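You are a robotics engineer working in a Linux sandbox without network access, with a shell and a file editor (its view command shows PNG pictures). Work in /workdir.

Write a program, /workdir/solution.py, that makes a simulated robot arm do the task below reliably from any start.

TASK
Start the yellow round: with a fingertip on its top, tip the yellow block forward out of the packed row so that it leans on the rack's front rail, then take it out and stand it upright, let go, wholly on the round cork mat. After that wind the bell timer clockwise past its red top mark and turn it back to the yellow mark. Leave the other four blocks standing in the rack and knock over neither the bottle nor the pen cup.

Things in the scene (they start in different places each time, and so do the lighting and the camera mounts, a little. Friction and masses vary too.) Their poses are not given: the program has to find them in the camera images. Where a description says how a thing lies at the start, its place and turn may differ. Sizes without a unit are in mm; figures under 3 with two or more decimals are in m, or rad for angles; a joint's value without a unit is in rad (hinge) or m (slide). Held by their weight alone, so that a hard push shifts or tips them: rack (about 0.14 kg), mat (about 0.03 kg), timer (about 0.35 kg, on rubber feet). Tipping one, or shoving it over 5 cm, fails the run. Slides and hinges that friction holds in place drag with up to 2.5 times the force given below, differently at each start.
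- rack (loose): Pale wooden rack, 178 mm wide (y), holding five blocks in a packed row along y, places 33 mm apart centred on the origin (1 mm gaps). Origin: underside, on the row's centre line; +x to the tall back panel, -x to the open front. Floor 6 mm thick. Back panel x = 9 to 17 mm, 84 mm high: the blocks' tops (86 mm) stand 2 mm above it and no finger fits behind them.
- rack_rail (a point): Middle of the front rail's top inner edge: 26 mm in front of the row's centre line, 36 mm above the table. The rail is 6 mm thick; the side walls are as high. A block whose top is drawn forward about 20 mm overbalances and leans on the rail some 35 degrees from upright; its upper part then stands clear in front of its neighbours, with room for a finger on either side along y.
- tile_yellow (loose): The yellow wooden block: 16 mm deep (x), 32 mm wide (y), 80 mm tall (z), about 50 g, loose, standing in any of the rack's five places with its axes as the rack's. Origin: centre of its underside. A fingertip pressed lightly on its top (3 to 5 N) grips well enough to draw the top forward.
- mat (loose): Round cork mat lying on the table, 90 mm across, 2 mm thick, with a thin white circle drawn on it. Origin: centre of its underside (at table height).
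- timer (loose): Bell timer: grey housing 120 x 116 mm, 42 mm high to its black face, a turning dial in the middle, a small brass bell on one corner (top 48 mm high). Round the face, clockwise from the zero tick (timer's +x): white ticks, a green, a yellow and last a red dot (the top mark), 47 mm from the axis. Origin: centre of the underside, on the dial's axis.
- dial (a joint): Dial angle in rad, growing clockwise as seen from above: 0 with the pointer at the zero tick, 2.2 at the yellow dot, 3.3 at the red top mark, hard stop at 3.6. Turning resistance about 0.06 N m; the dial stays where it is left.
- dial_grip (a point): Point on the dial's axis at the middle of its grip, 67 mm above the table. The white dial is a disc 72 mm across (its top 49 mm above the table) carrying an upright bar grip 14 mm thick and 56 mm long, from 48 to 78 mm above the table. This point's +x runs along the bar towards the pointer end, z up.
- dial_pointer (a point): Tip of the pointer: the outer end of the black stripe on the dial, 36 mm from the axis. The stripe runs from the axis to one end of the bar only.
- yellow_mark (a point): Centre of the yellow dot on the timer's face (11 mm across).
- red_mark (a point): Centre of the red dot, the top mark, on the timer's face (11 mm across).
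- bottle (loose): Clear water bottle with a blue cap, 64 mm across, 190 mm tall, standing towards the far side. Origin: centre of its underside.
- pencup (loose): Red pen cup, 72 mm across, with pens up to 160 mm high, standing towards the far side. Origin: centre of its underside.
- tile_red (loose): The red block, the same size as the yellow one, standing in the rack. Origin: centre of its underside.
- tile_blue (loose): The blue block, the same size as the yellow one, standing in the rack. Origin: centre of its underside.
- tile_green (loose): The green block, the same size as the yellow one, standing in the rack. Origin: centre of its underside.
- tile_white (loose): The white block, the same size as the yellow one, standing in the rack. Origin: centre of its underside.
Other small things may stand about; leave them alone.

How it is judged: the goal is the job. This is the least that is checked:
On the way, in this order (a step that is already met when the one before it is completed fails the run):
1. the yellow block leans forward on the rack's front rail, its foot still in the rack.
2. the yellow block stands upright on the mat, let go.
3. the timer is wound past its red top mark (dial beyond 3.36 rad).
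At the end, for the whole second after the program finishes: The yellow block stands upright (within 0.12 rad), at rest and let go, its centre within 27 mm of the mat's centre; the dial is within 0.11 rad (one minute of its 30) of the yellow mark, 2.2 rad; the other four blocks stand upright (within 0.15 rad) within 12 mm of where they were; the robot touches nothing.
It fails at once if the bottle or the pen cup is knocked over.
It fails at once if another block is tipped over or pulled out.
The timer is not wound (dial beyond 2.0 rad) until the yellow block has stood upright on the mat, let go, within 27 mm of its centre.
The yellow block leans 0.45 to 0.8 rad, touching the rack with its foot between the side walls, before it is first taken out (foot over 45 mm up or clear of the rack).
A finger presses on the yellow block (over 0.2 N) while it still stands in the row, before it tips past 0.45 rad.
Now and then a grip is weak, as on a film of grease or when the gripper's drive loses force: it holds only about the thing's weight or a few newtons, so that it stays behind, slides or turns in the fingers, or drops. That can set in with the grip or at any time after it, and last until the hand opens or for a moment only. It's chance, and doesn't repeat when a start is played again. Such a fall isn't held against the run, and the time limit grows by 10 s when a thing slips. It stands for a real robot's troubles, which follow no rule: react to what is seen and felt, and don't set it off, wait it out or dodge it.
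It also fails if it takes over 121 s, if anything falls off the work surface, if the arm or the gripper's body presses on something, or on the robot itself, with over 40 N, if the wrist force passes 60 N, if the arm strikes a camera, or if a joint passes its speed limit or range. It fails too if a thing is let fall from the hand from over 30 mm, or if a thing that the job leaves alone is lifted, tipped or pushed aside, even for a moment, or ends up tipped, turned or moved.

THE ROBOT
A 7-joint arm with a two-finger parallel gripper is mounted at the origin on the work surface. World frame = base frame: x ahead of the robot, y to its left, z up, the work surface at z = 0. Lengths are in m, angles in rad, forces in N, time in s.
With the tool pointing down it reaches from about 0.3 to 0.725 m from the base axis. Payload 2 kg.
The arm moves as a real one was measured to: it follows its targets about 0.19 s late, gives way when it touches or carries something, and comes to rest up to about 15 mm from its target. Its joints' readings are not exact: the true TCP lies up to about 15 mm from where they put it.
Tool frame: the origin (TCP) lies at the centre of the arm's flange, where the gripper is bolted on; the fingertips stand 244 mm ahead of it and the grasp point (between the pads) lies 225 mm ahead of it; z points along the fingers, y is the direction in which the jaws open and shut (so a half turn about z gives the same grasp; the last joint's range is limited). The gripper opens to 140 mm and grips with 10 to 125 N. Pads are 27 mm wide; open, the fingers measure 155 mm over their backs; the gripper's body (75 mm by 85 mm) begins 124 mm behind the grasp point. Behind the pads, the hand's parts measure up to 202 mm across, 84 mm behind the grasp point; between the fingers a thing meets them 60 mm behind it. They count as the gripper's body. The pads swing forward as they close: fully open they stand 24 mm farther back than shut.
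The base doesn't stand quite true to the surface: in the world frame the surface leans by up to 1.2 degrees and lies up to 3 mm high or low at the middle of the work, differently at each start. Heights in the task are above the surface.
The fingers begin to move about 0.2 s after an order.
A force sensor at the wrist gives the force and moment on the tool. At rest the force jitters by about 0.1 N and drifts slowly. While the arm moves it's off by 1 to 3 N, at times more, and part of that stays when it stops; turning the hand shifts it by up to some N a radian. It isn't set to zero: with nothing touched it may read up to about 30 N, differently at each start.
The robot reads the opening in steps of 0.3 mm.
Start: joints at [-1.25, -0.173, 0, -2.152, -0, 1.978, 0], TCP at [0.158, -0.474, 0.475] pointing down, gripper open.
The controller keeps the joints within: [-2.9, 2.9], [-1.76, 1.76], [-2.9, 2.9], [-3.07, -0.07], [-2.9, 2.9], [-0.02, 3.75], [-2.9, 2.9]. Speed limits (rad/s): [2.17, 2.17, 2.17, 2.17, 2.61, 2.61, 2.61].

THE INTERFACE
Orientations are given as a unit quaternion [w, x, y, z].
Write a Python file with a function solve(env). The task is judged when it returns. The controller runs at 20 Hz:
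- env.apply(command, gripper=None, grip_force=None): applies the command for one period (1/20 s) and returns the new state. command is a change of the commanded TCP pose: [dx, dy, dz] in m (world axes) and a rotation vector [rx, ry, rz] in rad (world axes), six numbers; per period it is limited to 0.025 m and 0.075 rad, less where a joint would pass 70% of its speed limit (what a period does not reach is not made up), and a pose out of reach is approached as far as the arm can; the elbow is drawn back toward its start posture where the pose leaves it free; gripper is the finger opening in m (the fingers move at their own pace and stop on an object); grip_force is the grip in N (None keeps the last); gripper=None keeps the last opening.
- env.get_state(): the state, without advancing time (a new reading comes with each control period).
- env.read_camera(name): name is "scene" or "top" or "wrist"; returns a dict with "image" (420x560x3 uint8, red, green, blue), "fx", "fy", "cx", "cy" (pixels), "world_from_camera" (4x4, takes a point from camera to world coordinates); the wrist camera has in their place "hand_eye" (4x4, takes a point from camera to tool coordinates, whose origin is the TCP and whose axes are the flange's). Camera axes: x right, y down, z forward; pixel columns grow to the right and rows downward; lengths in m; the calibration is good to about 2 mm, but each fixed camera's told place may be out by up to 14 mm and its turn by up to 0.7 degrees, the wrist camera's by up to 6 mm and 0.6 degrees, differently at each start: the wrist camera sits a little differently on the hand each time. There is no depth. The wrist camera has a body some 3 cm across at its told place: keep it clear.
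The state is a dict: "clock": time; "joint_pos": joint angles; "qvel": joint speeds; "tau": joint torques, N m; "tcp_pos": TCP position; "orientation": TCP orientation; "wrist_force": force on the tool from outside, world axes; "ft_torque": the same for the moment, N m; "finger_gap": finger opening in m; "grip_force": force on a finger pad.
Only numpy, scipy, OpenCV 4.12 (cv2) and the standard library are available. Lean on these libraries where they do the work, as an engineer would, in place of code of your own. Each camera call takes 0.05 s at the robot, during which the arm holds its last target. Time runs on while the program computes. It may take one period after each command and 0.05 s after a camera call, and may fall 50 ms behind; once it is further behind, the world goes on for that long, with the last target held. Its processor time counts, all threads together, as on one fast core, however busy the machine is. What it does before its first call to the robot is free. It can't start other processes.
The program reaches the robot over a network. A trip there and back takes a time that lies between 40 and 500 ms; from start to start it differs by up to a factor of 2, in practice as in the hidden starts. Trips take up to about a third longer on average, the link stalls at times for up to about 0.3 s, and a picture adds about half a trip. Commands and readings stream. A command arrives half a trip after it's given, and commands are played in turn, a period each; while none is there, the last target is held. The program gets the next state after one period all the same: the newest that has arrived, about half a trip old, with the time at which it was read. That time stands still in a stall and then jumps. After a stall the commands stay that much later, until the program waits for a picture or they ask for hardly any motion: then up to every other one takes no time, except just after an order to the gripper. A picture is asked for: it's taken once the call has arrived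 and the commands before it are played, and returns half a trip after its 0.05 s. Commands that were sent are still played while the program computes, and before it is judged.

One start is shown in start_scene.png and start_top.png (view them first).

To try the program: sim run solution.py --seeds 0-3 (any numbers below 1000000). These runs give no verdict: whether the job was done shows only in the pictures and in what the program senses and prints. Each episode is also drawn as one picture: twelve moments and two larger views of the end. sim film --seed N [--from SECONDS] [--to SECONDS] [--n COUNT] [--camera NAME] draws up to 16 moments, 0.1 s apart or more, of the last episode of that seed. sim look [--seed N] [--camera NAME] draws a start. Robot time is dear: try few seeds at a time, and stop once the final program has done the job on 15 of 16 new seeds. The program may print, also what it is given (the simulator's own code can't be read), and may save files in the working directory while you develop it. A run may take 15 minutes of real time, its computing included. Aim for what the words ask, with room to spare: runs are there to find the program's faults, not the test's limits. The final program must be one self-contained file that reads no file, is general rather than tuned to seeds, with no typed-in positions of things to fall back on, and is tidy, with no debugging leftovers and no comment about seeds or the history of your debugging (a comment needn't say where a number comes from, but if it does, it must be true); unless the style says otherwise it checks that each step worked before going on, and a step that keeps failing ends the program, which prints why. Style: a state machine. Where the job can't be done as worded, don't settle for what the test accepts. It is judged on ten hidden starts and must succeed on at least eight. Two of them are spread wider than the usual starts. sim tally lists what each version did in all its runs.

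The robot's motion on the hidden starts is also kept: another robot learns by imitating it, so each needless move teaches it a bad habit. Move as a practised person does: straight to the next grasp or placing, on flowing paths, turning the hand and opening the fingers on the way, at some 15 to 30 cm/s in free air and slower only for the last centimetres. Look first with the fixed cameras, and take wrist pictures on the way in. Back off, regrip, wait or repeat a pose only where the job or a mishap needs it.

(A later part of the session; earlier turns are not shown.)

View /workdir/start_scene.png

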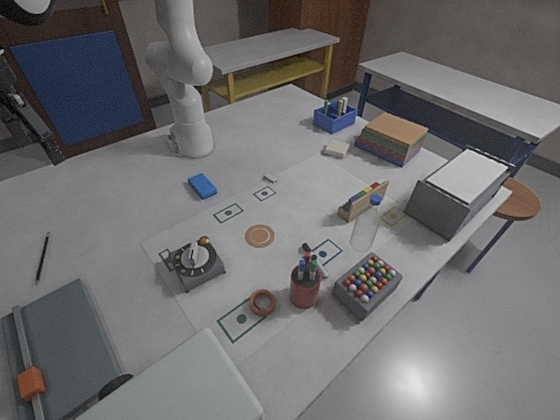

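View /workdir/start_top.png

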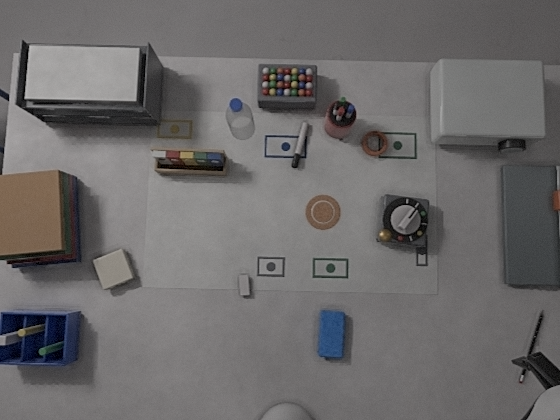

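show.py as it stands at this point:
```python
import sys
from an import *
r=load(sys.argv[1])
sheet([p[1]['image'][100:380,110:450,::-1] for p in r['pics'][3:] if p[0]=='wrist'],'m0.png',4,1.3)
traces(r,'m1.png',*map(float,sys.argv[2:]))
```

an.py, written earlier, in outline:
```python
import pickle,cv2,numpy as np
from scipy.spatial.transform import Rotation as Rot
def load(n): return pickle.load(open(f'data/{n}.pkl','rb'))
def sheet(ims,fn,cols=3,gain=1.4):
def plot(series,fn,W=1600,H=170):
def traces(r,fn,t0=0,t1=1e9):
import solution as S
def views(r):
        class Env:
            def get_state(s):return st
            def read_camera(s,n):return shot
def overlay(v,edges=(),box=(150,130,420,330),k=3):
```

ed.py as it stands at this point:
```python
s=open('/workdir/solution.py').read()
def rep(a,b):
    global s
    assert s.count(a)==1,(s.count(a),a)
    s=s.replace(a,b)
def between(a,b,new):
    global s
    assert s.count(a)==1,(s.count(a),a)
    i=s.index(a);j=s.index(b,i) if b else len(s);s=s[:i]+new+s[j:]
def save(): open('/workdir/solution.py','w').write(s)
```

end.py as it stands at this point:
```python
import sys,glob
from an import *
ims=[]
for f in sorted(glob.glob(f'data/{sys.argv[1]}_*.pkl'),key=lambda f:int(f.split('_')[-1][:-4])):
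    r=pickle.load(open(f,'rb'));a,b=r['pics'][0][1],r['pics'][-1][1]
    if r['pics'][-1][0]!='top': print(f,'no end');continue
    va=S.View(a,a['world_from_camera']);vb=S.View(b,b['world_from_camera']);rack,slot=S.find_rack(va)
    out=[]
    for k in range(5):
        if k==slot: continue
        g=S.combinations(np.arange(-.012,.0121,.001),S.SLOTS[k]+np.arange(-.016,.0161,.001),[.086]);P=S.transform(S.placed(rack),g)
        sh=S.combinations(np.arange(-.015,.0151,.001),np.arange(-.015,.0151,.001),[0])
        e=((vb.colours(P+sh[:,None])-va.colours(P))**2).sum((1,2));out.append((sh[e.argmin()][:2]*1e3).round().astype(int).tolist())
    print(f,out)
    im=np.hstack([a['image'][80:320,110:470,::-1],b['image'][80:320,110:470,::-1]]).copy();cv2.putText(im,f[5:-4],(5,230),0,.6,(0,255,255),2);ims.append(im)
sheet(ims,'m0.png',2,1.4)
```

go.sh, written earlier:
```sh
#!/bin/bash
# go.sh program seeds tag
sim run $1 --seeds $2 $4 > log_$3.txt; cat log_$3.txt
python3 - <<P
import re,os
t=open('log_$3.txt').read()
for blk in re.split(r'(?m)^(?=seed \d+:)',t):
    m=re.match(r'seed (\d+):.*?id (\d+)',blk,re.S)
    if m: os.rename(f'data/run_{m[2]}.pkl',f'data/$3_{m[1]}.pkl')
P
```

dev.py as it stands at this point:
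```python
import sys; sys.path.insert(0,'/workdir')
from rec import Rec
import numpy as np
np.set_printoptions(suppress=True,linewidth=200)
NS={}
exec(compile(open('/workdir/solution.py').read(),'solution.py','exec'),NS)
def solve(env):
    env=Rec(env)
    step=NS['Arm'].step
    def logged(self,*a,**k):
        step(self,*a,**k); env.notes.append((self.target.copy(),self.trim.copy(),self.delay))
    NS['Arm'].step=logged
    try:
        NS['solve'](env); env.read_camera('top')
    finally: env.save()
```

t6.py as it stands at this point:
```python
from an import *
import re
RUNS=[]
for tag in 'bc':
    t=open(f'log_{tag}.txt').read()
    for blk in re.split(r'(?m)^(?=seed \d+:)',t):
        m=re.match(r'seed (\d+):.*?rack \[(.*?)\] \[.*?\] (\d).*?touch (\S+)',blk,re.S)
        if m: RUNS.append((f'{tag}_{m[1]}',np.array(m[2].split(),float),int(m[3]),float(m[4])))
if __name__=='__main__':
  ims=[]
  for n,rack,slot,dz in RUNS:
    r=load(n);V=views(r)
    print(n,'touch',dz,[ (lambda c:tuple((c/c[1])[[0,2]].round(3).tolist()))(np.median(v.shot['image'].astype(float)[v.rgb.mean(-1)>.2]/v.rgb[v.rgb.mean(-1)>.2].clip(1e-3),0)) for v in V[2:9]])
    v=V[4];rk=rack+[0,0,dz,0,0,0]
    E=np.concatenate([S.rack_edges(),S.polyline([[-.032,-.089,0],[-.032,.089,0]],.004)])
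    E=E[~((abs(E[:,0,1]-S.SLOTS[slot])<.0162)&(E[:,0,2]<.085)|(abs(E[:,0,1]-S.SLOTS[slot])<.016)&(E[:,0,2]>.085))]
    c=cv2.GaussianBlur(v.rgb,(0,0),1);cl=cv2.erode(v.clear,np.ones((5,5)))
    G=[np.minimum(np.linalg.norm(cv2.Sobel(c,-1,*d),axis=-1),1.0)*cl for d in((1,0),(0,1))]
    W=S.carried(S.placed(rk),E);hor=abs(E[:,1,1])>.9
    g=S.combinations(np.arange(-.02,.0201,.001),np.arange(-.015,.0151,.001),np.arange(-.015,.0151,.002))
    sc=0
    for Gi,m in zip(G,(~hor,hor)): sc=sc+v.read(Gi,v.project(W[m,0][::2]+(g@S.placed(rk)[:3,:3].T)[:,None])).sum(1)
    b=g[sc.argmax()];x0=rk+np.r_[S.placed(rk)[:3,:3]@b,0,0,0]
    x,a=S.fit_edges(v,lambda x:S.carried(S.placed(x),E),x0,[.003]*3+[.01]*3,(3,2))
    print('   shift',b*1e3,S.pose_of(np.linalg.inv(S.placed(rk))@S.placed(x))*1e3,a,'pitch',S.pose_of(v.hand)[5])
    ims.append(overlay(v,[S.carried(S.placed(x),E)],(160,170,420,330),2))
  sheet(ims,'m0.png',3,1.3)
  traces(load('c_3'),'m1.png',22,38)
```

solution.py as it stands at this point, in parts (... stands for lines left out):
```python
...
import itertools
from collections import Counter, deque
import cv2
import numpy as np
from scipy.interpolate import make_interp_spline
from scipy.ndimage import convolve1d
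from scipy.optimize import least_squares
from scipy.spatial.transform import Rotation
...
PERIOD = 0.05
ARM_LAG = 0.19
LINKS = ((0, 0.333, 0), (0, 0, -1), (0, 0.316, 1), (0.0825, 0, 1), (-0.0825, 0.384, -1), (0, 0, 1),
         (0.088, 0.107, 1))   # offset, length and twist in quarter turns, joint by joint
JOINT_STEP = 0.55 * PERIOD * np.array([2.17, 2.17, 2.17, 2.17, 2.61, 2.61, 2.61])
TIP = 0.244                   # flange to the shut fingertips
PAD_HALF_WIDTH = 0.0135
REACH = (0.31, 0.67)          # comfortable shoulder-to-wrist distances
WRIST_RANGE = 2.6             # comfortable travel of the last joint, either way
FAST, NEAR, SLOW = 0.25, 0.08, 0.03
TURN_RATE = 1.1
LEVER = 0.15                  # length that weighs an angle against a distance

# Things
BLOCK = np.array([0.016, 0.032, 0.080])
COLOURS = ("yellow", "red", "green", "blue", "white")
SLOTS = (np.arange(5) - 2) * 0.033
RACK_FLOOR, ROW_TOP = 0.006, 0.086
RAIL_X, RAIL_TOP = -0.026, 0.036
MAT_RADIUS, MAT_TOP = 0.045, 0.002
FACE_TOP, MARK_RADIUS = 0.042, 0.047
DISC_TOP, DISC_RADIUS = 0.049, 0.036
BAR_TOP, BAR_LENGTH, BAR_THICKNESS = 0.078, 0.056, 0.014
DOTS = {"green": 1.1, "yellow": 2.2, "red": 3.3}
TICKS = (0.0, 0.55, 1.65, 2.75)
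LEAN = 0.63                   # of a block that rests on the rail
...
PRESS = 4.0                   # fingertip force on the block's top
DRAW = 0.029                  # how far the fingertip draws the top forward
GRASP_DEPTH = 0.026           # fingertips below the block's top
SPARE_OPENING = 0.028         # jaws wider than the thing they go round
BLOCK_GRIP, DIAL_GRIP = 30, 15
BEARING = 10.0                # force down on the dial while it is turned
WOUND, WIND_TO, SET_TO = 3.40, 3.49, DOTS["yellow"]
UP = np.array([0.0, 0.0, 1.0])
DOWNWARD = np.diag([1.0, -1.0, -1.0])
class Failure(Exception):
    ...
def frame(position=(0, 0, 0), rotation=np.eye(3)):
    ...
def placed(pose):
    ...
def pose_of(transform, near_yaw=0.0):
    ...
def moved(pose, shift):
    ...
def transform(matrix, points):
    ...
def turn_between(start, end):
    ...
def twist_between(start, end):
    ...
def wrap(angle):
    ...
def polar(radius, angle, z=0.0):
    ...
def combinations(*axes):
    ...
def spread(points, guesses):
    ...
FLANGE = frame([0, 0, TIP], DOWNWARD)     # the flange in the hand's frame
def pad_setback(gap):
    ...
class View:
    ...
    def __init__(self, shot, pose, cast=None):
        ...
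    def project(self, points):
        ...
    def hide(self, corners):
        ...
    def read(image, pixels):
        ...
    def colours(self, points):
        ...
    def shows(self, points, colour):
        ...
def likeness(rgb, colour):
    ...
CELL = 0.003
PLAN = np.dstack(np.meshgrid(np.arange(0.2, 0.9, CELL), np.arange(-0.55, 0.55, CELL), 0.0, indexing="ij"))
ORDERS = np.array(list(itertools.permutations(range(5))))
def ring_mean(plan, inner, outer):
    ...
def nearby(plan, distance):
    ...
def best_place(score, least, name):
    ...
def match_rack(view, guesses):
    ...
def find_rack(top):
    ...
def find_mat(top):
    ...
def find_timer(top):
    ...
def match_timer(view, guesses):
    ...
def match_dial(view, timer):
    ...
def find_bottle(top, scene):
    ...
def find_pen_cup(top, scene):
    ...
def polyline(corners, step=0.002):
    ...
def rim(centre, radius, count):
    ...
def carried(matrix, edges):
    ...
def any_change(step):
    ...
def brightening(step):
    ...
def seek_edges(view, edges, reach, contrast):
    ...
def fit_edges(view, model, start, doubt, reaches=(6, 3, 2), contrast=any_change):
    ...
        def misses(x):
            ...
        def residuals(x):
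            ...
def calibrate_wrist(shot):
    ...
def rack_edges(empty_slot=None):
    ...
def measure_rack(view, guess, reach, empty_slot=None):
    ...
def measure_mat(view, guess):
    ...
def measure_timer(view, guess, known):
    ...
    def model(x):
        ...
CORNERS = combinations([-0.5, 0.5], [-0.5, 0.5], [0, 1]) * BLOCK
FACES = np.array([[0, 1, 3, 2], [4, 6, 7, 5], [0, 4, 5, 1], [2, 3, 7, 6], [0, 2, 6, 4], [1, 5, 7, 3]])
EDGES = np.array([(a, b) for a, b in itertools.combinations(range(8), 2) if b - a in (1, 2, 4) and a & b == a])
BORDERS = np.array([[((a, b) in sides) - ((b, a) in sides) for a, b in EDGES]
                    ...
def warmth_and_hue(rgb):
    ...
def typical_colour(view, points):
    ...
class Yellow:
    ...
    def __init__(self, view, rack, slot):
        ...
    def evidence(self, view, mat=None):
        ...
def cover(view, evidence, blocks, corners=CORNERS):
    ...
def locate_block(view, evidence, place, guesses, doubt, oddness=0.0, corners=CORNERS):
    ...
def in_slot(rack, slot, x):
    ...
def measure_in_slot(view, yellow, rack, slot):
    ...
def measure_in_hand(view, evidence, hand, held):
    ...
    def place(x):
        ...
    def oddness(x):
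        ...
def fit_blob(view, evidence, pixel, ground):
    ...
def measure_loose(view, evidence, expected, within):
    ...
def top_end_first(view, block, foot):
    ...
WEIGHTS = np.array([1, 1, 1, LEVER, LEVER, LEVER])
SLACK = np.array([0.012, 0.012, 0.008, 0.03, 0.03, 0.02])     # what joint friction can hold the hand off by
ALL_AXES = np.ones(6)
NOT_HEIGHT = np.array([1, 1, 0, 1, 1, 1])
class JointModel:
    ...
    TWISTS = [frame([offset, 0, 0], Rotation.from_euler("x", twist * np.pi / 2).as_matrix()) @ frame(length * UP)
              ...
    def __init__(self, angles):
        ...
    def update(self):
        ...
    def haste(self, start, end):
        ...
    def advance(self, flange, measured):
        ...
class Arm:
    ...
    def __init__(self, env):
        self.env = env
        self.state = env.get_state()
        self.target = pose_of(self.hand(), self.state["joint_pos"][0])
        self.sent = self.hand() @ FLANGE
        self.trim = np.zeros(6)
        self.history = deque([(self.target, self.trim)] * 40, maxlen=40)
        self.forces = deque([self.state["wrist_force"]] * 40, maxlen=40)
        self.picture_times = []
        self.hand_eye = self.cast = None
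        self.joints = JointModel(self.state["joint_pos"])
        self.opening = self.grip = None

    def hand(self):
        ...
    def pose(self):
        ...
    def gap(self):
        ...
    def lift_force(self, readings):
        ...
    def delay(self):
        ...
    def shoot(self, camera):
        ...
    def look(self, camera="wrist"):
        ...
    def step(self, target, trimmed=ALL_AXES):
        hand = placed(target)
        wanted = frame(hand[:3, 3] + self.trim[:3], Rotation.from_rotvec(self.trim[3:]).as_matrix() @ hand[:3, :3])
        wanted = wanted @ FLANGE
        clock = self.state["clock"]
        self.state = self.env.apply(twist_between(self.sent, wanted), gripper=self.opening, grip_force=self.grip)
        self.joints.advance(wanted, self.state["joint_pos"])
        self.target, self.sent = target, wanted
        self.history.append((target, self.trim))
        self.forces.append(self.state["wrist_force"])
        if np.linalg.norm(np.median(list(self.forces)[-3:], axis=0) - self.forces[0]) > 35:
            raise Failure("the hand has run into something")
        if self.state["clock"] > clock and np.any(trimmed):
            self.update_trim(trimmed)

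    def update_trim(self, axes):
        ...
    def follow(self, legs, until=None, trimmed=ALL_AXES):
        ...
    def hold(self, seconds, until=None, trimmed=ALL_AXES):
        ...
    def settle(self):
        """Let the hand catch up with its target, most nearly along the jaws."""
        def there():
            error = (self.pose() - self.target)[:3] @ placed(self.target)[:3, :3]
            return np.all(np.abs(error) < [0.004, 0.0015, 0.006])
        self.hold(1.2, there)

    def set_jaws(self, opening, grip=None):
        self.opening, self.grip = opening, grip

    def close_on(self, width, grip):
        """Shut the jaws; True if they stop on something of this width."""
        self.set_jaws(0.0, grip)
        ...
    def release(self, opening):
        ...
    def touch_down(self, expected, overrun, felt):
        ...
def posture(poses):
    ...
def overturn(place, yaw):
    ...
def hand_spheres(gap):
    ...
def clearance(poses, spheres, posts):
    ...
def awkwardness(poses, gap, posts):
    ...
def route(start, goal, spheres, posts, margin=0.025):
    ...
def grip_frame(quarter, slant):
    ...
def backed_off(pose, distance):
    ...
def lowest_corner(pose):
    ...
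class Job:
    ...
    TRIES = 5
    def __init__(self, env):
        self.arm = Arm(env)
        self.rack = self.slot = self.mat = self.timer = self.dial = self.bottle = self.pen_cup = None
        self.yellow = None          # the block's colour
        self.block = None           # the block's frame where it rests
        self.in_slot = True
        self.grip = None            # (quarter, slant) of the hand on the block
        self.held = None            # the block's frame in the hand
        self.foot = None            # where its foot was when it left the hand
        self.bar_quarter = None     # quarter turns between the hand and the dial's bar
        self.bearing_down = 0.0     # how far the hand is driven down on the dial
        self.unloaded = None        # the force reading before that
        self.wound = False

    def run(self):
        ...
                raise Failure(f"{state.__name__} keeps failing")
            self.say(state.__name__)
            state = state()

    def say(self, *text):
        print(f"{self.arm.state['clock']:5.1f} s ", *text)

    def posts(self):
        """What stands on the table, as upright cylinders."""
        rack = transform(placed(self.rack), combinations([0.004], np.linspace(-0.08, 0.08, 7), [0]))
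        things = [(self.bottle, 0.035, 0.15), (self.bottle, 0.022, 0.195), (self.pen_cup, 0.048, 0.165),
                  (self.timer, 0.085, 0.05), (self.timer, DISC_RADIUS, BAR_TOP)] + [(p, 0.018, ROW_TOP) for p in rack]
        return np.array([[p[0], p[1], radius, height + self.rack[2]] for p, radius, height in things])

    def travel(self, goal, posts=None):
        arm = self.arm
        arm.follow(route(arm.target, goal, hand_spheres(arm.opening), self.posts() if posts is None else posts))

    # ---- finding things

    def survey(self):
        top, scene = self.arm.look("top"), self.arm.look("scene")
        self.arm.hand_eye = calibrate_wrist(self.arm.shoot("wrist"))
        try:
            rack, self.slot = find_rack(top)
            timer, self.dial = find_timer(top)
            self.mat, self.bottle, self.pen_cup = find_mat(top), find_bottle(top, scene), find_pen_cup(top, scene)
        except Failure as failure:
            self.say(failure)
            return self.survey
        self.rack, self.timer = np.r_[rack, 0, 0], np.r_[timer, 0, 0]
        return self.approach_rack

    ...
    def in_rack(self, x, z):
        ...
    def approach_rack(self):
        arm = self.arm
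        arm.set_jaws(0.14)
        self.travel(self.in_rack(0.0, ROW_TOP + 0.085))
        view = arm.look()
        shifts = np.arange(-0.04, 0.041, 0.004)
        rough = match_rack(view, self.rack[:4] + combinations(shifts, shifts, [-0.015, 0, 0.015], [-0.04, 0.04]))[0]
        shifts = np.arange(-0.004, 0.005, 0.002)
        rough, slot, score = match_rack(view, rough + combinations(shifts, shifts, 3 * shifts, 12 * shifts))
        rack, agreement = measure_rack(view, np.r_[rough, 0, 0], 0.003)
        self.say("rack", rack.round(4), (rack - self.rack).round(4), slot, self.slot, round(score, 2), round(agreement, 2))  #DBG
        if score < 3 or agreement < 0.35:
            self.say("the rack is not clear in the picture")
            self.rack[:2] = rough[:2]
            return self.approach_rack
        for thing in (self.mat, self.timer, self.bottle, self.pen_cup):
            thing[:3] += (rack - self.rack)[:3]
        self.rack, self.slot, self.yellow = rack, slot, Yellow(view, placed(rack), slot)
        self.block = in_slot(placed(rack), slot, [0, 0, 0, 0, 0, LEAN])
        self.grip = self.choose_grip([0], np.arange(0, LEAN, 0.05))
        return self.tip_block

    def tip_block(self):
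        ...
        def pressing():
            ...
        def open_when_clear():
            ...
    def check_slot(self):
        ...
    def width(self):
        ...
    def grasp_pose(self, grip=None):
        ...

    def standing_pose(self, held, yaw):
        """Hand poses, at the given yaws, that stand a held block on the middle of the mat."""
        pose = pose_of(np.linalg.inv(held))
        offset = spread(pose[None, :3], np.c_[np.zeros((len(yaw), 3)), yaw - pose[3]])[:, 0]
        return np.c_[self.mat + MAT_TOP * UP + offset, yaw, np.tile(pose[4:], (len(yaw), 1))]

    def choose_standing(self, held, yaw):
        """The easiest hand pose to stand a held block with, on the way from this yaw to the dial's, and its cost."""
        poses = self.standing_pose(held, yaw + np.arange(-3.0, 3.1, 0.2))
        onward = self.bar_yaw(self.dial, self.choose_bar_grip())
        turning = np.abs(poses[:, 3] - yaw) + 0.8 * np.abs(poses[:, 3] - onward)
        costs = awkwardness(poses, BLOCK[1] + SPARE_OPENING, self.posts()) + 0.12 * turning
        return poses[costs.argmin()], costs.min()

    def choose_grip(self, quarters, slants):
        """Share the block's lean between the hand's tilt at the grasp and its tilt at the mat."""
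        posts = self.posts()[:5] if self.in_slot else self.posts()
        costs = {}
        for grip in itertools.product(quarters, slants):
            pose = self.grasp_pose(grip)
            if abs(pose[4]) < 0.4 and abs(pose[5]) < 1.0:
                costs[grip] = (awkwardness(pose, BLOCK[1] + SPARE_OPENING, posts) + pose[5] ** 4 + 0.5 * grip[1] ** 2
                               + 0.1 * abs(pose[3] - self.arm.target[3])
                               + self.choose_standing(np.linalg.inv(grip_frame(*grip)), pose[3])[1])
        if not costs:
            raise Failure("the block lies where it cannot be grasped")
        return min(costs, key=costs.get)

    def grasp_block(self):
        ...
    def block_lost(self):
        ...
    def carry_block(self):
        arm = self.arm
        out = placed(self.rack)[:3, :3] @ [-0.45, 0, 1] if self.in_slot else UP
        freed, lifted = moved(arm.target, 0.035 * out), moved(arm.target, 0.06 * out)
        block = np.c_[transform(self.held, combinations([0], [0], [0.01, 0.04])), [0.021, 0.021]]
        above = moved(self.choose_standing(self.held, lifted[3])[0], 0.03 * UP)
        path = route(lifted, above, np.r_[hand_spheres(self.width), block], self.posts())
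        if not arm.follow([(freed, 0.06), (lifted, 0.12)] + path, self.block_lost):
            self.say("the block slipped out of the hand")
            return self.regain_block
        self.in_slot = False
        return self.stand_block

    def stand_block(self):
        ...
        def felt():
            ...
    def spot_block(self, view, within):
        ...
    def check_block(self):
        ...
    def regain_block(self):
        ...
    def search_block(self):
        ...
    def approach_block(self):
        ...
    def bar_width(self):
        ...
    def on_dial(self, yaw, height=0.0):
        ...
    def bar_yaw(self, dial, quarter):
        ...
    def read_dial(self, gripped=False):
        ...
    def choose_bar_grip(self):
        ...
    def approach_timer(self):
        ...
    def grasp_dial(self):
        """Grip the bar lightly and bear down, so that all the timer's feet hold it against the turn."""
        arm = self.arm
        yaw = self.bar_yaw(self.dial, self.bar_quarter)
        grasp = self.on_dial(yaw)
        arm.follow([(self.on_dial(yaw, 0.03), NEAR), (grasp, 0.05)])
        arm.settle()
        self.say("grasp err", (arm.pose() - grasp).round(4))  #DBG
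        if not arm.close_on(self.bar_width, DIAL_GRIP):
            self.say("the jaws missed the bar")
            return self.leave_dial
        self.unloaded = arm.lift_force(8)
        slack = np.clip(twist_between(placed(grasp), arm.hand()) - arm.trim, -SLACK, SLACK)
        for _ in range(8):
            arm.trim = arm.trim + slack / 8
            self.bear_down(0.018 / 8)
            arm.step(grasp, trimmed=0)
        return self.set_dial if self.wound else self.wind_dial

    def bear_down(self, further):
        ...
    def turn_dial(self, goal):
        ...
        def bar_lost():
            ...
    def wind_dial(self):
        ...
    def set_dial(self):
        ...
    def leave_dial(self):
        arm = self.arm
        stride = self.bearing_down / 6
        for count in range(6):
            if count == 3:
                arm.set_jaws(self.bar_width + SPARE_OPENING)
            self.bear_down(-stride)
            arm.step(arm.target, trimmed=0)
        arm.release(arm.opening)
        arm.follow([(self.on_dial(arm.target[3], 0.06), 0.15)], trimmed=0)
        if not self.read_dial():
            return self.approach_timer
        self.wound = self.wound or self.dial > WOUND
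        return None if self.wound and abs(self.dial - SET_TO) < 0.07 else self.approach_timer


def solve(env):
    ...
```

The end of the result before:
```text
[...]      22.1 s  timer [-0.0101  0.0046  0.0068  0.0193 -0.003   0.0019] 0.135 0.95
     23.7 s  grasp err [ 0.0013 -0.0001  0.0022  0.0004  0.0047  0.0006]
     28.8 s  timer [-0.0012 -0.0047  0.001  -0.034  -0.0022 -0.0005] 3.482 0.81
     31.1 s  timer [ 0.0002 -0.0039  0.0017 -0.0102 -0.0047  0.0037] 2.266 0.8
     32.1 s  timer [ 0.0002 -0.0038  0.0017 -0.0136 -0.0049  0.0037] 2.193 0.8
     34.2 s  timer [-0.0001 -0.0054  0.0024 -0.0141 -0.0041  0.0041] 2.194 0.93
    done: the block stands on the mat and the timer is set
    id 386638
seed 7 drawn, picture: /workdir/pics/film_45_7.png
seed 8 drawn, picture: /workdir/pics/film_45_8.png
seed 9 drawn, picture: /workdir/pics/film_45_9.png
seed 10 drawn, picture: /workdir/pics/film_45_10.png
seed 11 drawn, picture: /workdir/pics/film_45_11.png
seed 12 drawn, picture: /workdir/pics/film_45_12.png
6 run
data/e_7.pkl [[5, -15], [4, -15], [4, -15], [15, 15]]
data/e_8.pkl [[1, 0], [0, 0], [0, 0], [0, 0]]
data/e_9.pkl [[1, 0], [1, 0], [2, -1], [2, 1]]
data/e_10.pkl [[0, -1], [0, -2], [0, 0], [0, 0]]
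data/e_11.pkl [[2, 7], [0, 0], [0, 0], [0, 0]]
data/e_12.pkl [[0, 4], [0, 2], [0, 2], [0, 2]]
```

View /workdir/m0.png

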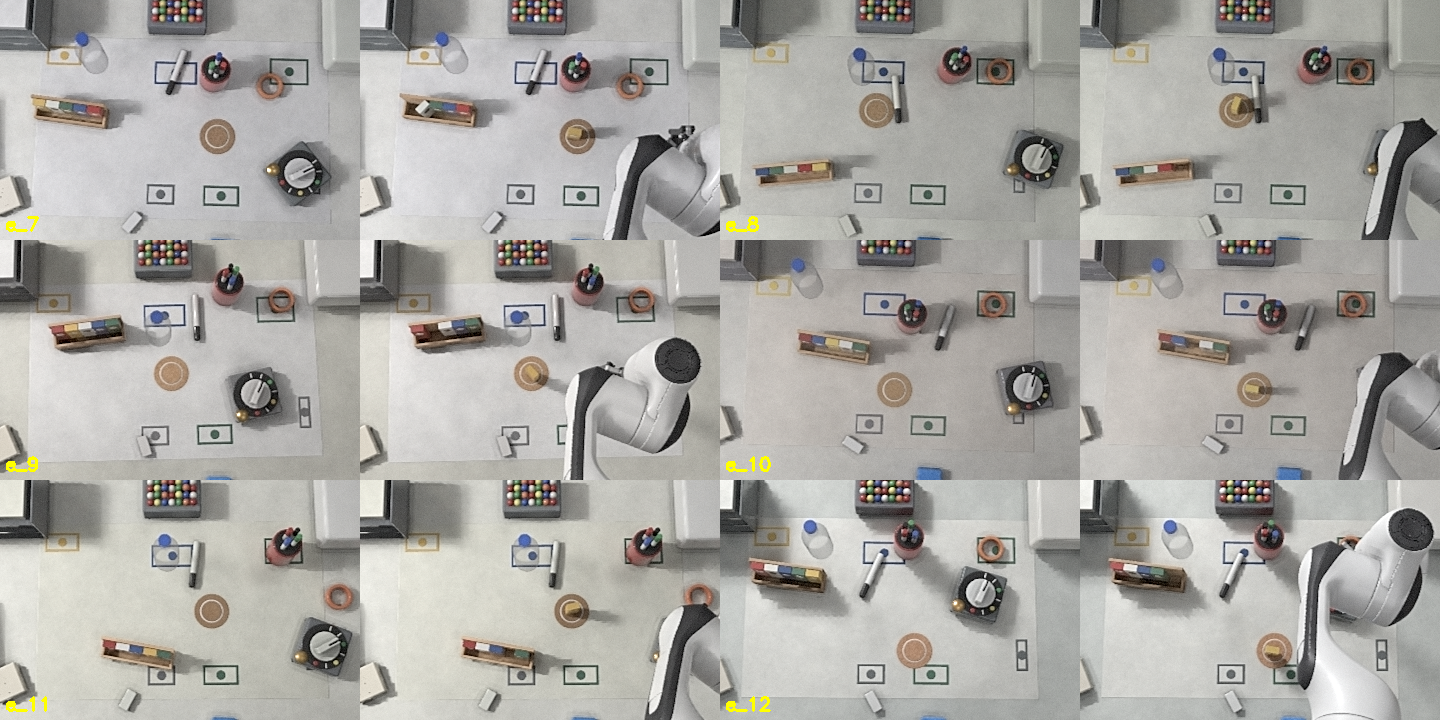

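```bash
cd /workdir; sim film --seed 7 --from 13.2 --to 16.2 --n 16 --camera wrist; python3 show.py e_7 10 20; python3 - <<'E'
from an import *
r=load('e_7');R=np.linalg.inv(S.placed([0.6143,0.2735,0.0133,-0.127]))
for l,n in zip(r['log'],r['notes']):
    s=l[2]
    if 13<s['clock']<16.2 and int(s['clock']*20)%2==0:
        H=S.frame(s['tcp_pos'],Rot.from_quat(s['orientation'],scalar_first=True).as_matrix())@np.linalg.inv(S.FLANGE);B=S.placed([.015,0,-.056,0,0,.243])
        print(round(s['clock'],2),S.pose_of(R@H@B).round(3),S.pose_of(R@S.placed(n[0])@B).round(3),(s['wrist_force']-r['log'][0][2]['wrist_force']).round(1),s['joint_pos'][4].round(2))
E
```

View /workdir/pics/part_2_7.png

```text
picture: /workdir/pics/part_2_7.png
13.01 [-0.001  0.066  0.012  0.002  0.009  0.653] [ 0.     0.065  0.007 -0.001  0.005  0.647] [-1.4  0.6  0.1] -0.53
13.11 [-0.     0.066  0.012  0.001  0.008  0.654] [ 0.     0.065  0.007 -0.001  0.005  0.647] [-1.7  0.7  0.5] -0.53
13.21 [0.    0.066 0.011 0.001 0.007 0.654] [ 0.     0.065  0.007 -0.001  0.005  0.647] [-1.1  1.7  0.5] -0.53
13.31 [0.001 0.066 0.011 0.001 0.007 0.654] [ 0.     0.065  0.007 -0.001  0.005  0.647] [-1.9  0.3  0.8] -0.53
13.41 [0.001 0.066 0.011 0.002 0.006 0.655] [ 0.     0.065  0.007 -0.001  0.005  0.647] [-1.9  0.2  0.5] -0.53
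13.51 [0.001 0.066 0.011 0.002 0.006 0.655] [-0.     0.065  0.008 -0.001  0.005  0.647] [-1.9  0.5  0.5] -0.53
13.61 [0.001 0.066 0.011 0.002 0.005 0.655] [-0.001  0.065  0.011 -0.001  0.005  0.647] [-1.9  0.6  0.3] -0.53
13.71 [0.001 0.066 0.011 0.002 0.005 0.655] [-0.004  0.065  0.015 -0.001  0.005  0.647] [-2.   0.4  0.4] -0.53
13.81 [0.001 0.066 0.011 0.002 0.005 0.656] [-0.006  0.065  0.021 -0.001  0.005  0.647] [-2.   0.3  0.7] -0.53
13.91 [0.001 0.066 0.011 0.002 0.005 0.656] [-0.009  0.065  0.026 -0.001  0.005  0.647] [-1.9  0.3  0.5] -0.53
14.01 [0.001 0.067 0.011 0.003 0.005 0.656] [-0.011  0.065  0.031 -0.001  0.005  0.647] [-1.7  0.3 -0.7] -0.53
14.11 [0.001 0.068 0.012 0.004 0.006 0.657] [-0.014  0.065  0.037 -0.001  0.005  0.647] [-1.2  0.3 -1.2] -0.53
14.21 [0.001 0.07  0.015 0.005 0.009 0.659] [-0.017  0.065  0.045 -0.001  0.005  0.647] [-2.6 -0.6 -0.8] -0.52
14.31 [0.    0.072 0.019 0.004 0.013 0.661] [-0.022  0.064  0.053 -0.001  0.005  0.646] [-1.9  0.1 -1.4] -0.52
14.41 [-0.     0.072  0.025  0.001  0.014  0.663] [-0.027  0.058  0.061 -0.001  0.005  0.638] [-0.7  0.2 -1. ] -0.52
14.51 [-0.001  0.072  0.032 -0.003  0.013  0.664] [-0.034  0.043  0.063 -0.001  0.005  0.619] [-1.7 -0.2 -1.2] -0.51
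14.61 [-0.003  0.072  0.04  -0.009  0.013  0.665] [-0.039  0.021  0.062 -0.001  0.004  0.589] [-1.5  0.9 -2.6] -0.51
14.71 [-0.007  0.071  0.049 -0.013  0.015  0.662] [-0.043 -0.004  0.059 -0.001  0.004  0.556] [-1.6  1.2  0.3] -0.5
14.81 [-0.014  0.065  0.055 -0.014  0.015  0.65 ] [-0.046 -0.028  0.057 -0.001  0.004  0.523] [-1.5  3.3 -0.2] -0.47
14.91 [-0.021  0.054  0.057 -0.012  0.015  0.627] [-0.048 -0.052  0.054 -0.001  0.004  0.49 ] [-1.6  3.9  3.3] -0.44
15.01 [-0.028  0.032  0.055 -0.012  0.011  0.596] [-0.05  -0.075  0.052 -0.001  0.003  0.456] [-1.5  1.7  0.3] -0.39
15.11 [-0.031  0.003  0.052 -0.015  0.005  0.562] [-0.051 -0.099  0.049 -0.001  0.003  0.423] [-0.8  0.7  1.4] -0.34
15.21 [-0.033 -0.028  0.049 -0.018 -0.001  0.528] [-0.051 -0.122  0.047 -0.001  0.003  0.39 ] [ 0.3  0.3 -1.5] -0.29
15.31 [-0.035 -0.056  0.046 -0.02  -0.005  0.495] [-0.05  -0.145  0.044 -0.001  0.003  0.356] [ 0.2 -0.6  1. ] -0.24
15.41 [-0.038 -0.081  0.044 -0.02  -0.008  0.461] [-0.049 -0.167  0.042 -0.001  0.002  0.323] [-1.5  1.3 -0.7] -0.2
15.51 [-0.04  -0.105  0.042 -0.019 -0.01   0.427] [-0.047 -0.189  0.04  -0.001  0.002  0.29 ] [-2.1  1.7 -0.4] -0.15
15.61 [-0.042 -0.129  0.04  -0.018 -0.012  0.393] [-0.045 -0.211  0.038 -0.001  0.002  0.258] [-1.8  0.5 -2. ] -0.12
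15.71 [-0.045 -0.153  0.038 -0.016 -0.012  0.36 ] [-0.042 -0.232  0.036 -0.001  0.002  0.225] [ 1.   1.5 -1.4] -0.08
15.81 [-0.048 -0.176  0.035 -0.015 -0.012  0.326] [-0.038 -0.253  0.034 -0.001  0.001  0.193] [ 0.  -0.1 -1.7] -0.06
15.91 [-0.05  -0.199  0.035 -0.014 -0.01   0.293] [-0.034 -0.274  0.032 -0.001  0.001  0.16 ] [-1.1  0.8 -0.4] -0.03
16.01 [-0.051 -0.221  0.036 -0.013 -0.008  0.261] [-0.029 -0.294  0.03  -0.001  0.001  0.128] [-4.5  1.3  0.6] -0.01
16.11 [-0.05  -0.242  0.037 -0.012 -0.005  0.23 ] [-0.023 -0.314  0.029 -0.001  0.001  0.097] [-2.2  1.1 -0. ] 0.01
```

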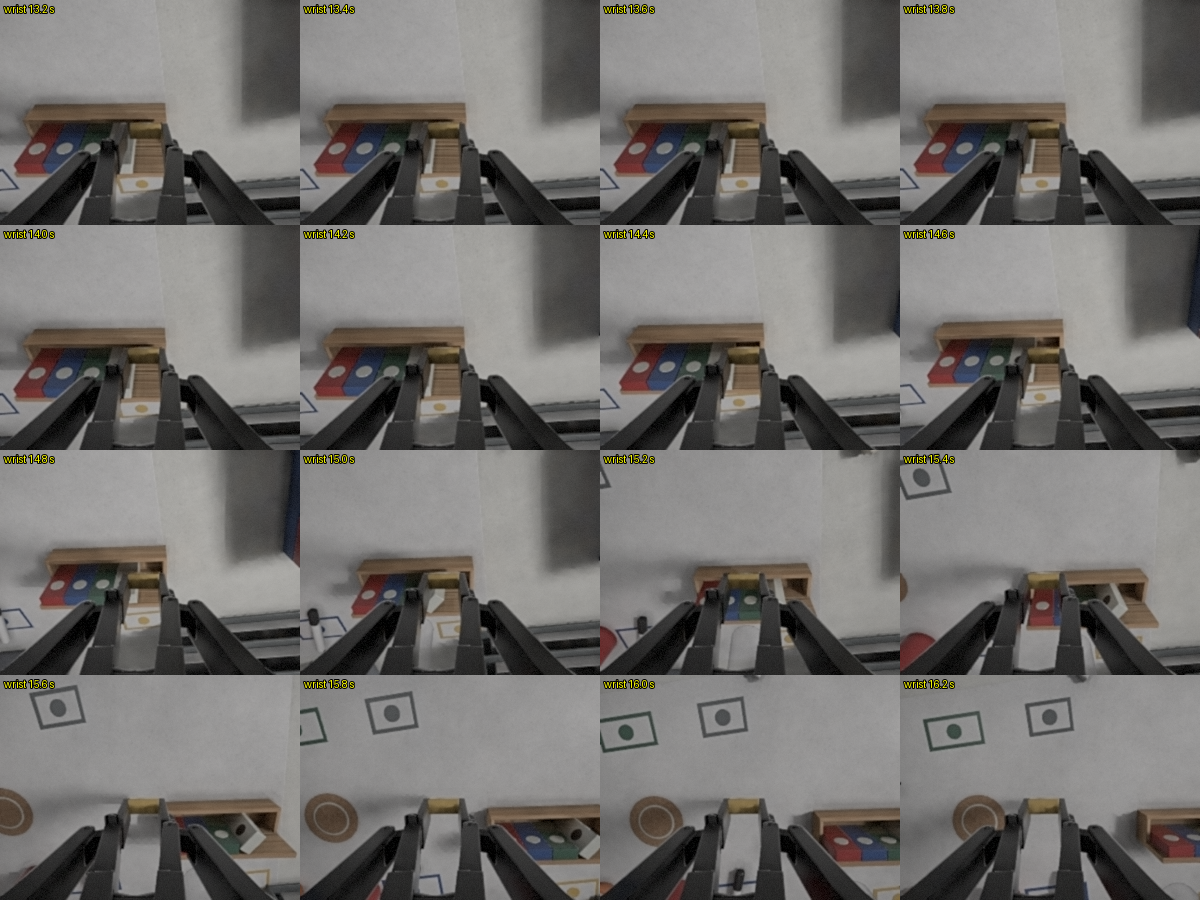

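```bash
cd /workdir; python3 - <<'E'
from ed import *
rep("REACH = (0.31, 0.67) ","REACH = (0.29, 0.68) ")
rep("        self.trim = np.zeros(6)\n","        self.trim = np.zeros(6)\n        self.easing = []\n")
rep('''        hand = placed(target)
        wanted = frame(''','''        if self.easing:
            self.trim = self.trim + self.easing.pop()
        hand = placed(target)
        wanted = frame(''')
rep('''    def set_jaws(''','''    def relax(self):
        """Over the next steps, take off the push that the trim has built up against the joints' friction."""
        push = self.trim - twist_between(placed(self.target), self.hand())
        self.easing = [-np.clip(push, -SLACK, SLACK) / 6] * 6

    def set_jaws(''')
rep('''        slack = np.clip(twist_between(placed(grasp), arm.hand()) - arm.trim, -SLACK, SLACK)
        for _ in range(8):
            arm.trim = arm.trim + slack / 8
''','''        arm.relax()
        for _ in range(8):
''')
between('''        rack = transform(placed(self.rack), combinations([0.004]''','''    def travel''','''        things = [(self.bottle, 0.035, 0.15), (self.bottle, 0.022, 0.195), (self.pen_cup, 0.048, 0.165),
                  (self.timer, 0.085, 0.05), (self.timer, DISC_RADIUS, BAR_TOP)]
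        if with_rack:
            for x, height in ((0.004, ROW_TOP), (-0.02, RAIL_TOP)):
                row = transform(placed(self.rack), combinations([x], np.linspace(-0.08, 0.08, 7), [0]))
                things += [(place, 0.018, height) for place in row]
        return np.array([[*place[:2], radius, height + self.rack[2]] for place, radius, height in things])

''')
rep("def posts(self):","def posts(self, with_rack=True):")
between('''        posts = self.posts()[:5] if''','''        if not costs:''','''        posts, costs = self.posts(with_rack=not self.in_slot), {}
        for grip in itertools.product(quarters, slants):
            pose = self.grasp_pose(grip)
            if abs(pose[4]) < 0.4 and abs(pose[5]) < 1.0:
                poses = np.array([pose, self.way_out(pose)[-1][0]])
                costs[grip] = (awkwardness(poses, BLOCK[1] + SPARE_OPENING, posts).max()
                               + pose[5] ** 4 + 0.5 * grip[1] ** 2 + 0.1 * abs(pose[3] - self.arm.target[3])
                               + self.choose_standing(np.linalg.inv(grip_frame(*grip)), pose[3])[1])
''')
rep("np.arange(0, LEAN, 0.05))","np.arange(0.1, 0.8, 0.05))")
rep('''    def choose_standing(''','''    def way_out(self, grasp):
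        """Waypoints that lift the block free: out of a slot it goes well forward, clear of the row and the rail."""
        if not self.in_slot:
            return [(moved(grasp, 0.02 * UP), NEAR), (moved(grasp, 0.055 * UP), 0.15)]
        forward = -placed(self.rack)[:3, 0]
        return [(moved(grasp, 0.016 * forward + 0.032 * UP), 0.06), (moved(grasp, 0.066 * forward + 0.072 * UP), 0.13)]

    def choose_standing(''')
between('''        out = placed(self.rack)[:3, :3] @''','''        block = np.c_''','''        arm.relax()
        way_out = self.way_out(arm.target)
        lifted = way_out[-1][0]
''')
rep("[(freed, 0.06), (lifted, 0.12)] + path","way_out + path")
rep("return None if self.wound and abs(self.dial - SET_TO) < 0.07 else self.approach_timer\n",'''return self.check_rack if self.wound and abs(self.dial - SET_TO) < 0.07 else self.approach_timer

    def check_rack(self):
        """The other blocks' tops must show where the first picture had them, with their colours."""
        first, rack = self.first_sight
        tops = transform(placed(rack), combinations([0], np.delete(SLOTS, self.slot), [ROW_TOP]))[:, None]
        patch = combinations([-0.004, 0, 0.004], [-0.006, 0, 0.006], [0])
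        before, after = (view.colours(tops + patch).mean(1) for view in (first, self.arm.look("top")))
        change = after / after.mean(1, keepdims=True) - before / before.mean(1, keepdims=True)
        print("   change", np.linalg.norm(change, axis=1).round(2))  #DBG
        if np.linalg.norm(change, axis=1).max() > 0.3:
            raise Failure("the block and the timer are set, but the other blocks do not show where they stood")
''')
rep("        self.rack, self.timer = np.r_[rack, 0, 0], np.r_[timer, 0, 0]\n","        self.rack, self.timer = np.r_[rack, 0, 0], np.r_[timer, 0, 0]\n        self.first_sight = top, rack\n")
rep("        self.yellow = None ","        self.first_sight = None     # the top camera's first view and the rack in it\n        self.yellow = None ")
save()
d=open('dev.py').read().replace("NS['solve'](env); env.read_camera('top')","NS['solve'](env)")
open('dev.py','w').write(d)
E
cat > lift.py <<'E'
import sys,re,glob
from an import *
# closest approach of the carried block's corners to the neighbours' faces, from the measured hand poses
t=open(f'log_{sys.argv[1]}.txt').read()
for blk in re.split(r'(?m)^(?=seed \d+:)',t):
    m=re.match(r'seed (\d+):.*?rack \[(.*?)\] \[.*?\] (\d).*?touch (\S+).*?lean \[(.*?)\].*?([\d.]+) s  carry_block.*?held \[(.*?)\]',blk,re.S)
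    if not m: continue
    f=lambda x:np.array(x.split(),float);rk=f(m[2])+f(m[5]);rk[2]+=float(m[4]);R=np.linalg.inv(S.placed(rk));B=S.placed(f(m[7]));y0=S.SLOTS[int(m[3])];t0=float(m[6])
    inslot=0;out=1;rail=1
    for l in load(f'{sys.argv[1]}_{m[1]}')['log']:
        s=l[2]
        if t0<s['clock']<t0+4.5 and abs(s['finger_gap']-.032)<.003:
            H=S.frame(s['tcp_pos'],Rot.from_quat(s['orientation'],scalar_first=True).as_matrix())@np.linalg.inv(S.FLANGE)
            C=S.transform(R@H@B,S.CORNERS);dy=C[::2,1].mean()-y0
            if C[:,0].max()>-.008 and abs(dy)<.02: inslot=max(inslot,dy,key=abs)
            if abs(dy)>.008 and abs(C[:,1]).min()<.09 and C[:,2].min()<.086 and C[:,0].min()<.017: out=min(out,-.008-C[:,0].max())
            if abs(dy)>.008 and abs(C[:,1]).min()<.09 and C[::2,0].max()>-.034: rail=min(rail,C[:,2].min()-.036)
    print(m[1],'side drift in slot %.1f mm, clear of row %.0f, over rail %.0f'%(inslot*1e3,out*1e3,rail*1e3))
E
python3 lift.py e; ./go.sh dev.py 7-9 f | grep -v "s  [a-z_]*$"; python3 end.py f; python3 lift.py f
```

```text
7 side drift in slot 6.2 mm, clear of row 5, over rail 4
8 side drift in slot -3.1 mm, clear of row 6, over rail 15
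9 side drift in slot 2.9 mm, clear of row 12, over rail 14
10 side drift in slot -3.3 mm, clear of row 12, over rail 13
11 side drift in slot -18.7 mm, clear of row -4, over rail 34
12 side drift in slot 6.1 mm, clear of row 5, over rail 13
seed 7: ran (36.07 s, 0.56 s of it while the program computed)
  peaks (forces smoothed over 0.04 s; joint_speed as a share of its limit): {'wrist_N': 15.87, 'joint_speed': 0.43}
  printed:
      5.7 s  rack [ 0.6201  0.2706  0.0066 -0.1185  0.0038  0.0198] [ 0.0208 -0.0043  0.0066 -0.0185  0.0038  0.0198] 4 4 6.14 0.8
      7.4 s  touch 0.0036 [ 0.0008 -0.0003  0.0036 -0.     -0.009  -0.0071]
     10.7 s  lean [-0.0059  0.003   0.0035 -0.0059  0.0026  0.0103] 0.79 [ 0.0008  0.0654  0.0108 -0.0004 -0.0001  0.6267] 0.87 [0.   0.25]
     12.6 s  grasp err [-0.0041 -0.0009  0.004   0.0022  0.0029  0.002 ]
     17.3 s  mat [-0.0098 -0.0015 -0.0078] 0.93
     17.3 s  held [ 0.015  0.    -0.056  0.     0.     0.243] [-0.003  0.     0.     0.001  0.     0.015] 0.77 [ 0.57 -0.1   0.1  -0.12  0.   -0.24]
     18.9 s  touch 0.0023 [-0.0013  0.0033  0.0023  0.0066  0.0168 -0.0144]
       blob 895 [ 0.556 -0.088  0.001  3.009 -0.001 -0.005] 0.89 0.98
     22.5 s  timer [-0.0182 -0.0038 -0.0074 -0.0617  0.0024 -0.0002] 0.228 0.99
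     25.3 s  grasp err [-0.0008  0.002   0.0018  0.003   0.0018  0.0058]
     30.2 s  timer [-0.0023 -0.0022 -0.0014 -0.0236  0.0009  0.0009] 3.437 0.86
     32.4 s  timer [-0.0003 -0.0006  0.0002  0.0052 -0.0011  0.0018] 2.241 0.92
     34.3 s  timer [ 0.0003 -0.0019  0.0003 -0.002  -0.0006  0.0015] 2.228 0.99
       change [0.01 0.02 0.01 0.01]
    done: the block stands on the mat and the timer is set
    id 663330
seed 8: ran (36.55 s, 0.58 s of it while the program computed)
  peaks (forces smoothed over 0.04 s; joint_speed as a share of its limit): {'wrist_N': 15.98, 'joint_speed': 0.55}
  printed:
      5.0 s  rack [ 0.4652  0.2233  0.0009  0.1119 -0.0023  0.0008] [ 0.0096 -0.      0.0009 -0.0081 -0.0023  0.0008] 0 0 5.98 0.81
      7.1 s  touch 0.0014 [ 0.0011  0.0005  0.0014 -0.0001 -0.0001 -0.0011]
     10.3 s  lean [-0.0042  0.0034  0.0026  0.0055 -0.0006  0.0061] 0.84 [-0.0002 -0.0662  0.0105  0.0021  0.      0.6098] 0.92 [0.   0.45]
     12.3 s  grasp err [-0.0039 -0.0013  0.0019 -0.      0.0004  0.0008]
     16.9 s  mat [-0.0048 -0.0005 -0.0007] 0.95
     16.9 s  held [ 0.029  0.    -0.05   0.     0.     0.447] [-0. -0.  0.  0.  0.  0.] 0.73 [ 0.62  0.03  0.09 -1.88  0.   -0.45]
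     18.4 s  touch 0.0016 [ 0.0024  0.0006  0.0016 -0.0093 -0.0058 -0.0027]
       blob 1154 [ 0.619  0.025 -0.    -1.988  0.004  0.002] 0.96 0.9
     23.9 s  timer [-0.005   0.0017  0.003  -0.0026 -0.0029 -0.0014] 0.103 0.95
     25.5 s  grasp err [ 0.      0.0001  0.0049 -0.0023  0.0003  0.0043]
     30.6 s  timer [-0.0025 -0.0037 -0.0006 -0.0243 -0.0031 -0.0009] 3.517 0.85
     32.8 s  timer [-0.001  -0.0032  0.0003  0.0017 -0.0041  0.0019] 2.208 0.89
     34.8 s  timer [-0.0011 -0.0048  0.0008 -0.011  -0.0036  0.0017] 2.201 0.99
       change [0.01 0.01 0.01 0.01]
    done: the block stands on the mat and the timer is set
    id 196382
seed 9: ran (34.97 s, 0.57 s of it while the program computed)
  peaks (forces smoothed over 0.04 s; joint_speed as a share of its limit): {'wrist_N': 13.82, 'joint_speed': 0.54}
  printed:
      5.5 s  rack [ 0.6854  0.2032 -0.0014  0.1149 -0.0059  0.0075] [ 0.0057 -0.0146 -0.0014 -0.0051 -0.0059  0.0075] 3 3 5.72 0.68
      7.5 s  touch 0.0003 [-0.001  -0.0007  0.0003  0.0006 -0.0029 -0.0064]
     10.8 s  lean [-0.0099  0.0052  0.0048 -0.0047 -0.0047  0.0012] 0.75 [ 0.      0.0331  0.0101 -0.0004 -0.0003  0.5992] 0.91 [0.   0.35]
     12.6 s  grasp err [-0.003  -0.0014  0.0037 -0.0015 -0.0007  0.0019]
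     17.4 s  mat [-0.0133  0.0067  0.0062] 0.9
     17.4 s  held [ 0.021  0.    -0.053  0.     0.     0.344] [-0.  0.  0.  0.  0.  0.] 0.73 [ 0.58 -0.    0.09  2.31  0.   -0.34]
     19.0 s  touch 0.0016 [-0.004  -0.0001  0.0016  0.0036 -0.0014 -0.0052]
       blob 908 [ 0.558  0.003  0.008  2.328  0.    -0.   ] 0.9 0.97
     22.9 s  timer [-0.0157  0.0012  0.0059  0.0291 -0.0038 -0.0025] 0.611 0.95
     24.5 s  grasp err [-0.0011  0.0007  0.0024 -0.0079  0.0133 -0.0018]
     29.1 s  timer [-0.0006 -0.0031 -0.0008  0.0016 -0.0025 -0.0014] 3.52 0.84
     31.3 s  timer [ 0.0002 -0.0024  0.0005  0.027  -0.0034 -0.0007] 2.203 0.9
     33.2 s  timer [ 0.     -0.0039  0.0006  0.0131 -0.0028 -0.001 ] 2.19 0.98
       change [0.01 0.01 0.01 0.02]
    done: the block stands on the mat and the timer is set
    id 751071
seed 7 drawn, picture: /workdir/pics/film_48_7.png
seed 8 drawn, picture: /workdir/pics/film_48_8.png
seed 9 drawn, picture: /workdir/pics/film_48_9.png
3 run
data/f_7.pkl [[0, 3], [0, 3], [0, 2], [0, 2]]
data/f_8.pkl [[0, 0], [0, 0], [0, 0], [0, 0]]
data/f_9.pkl [[1, 0], [1, -1], [2, -1], [2, 0]]
7 side drift in slot 5.6 mm, clear of row 43, over rail 1000
8 side drift in slot 1.9 mm, clear of row 26, over rail 27
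9 side drift in slot 1.7 mm, clear of row 46, over rail 1000
```

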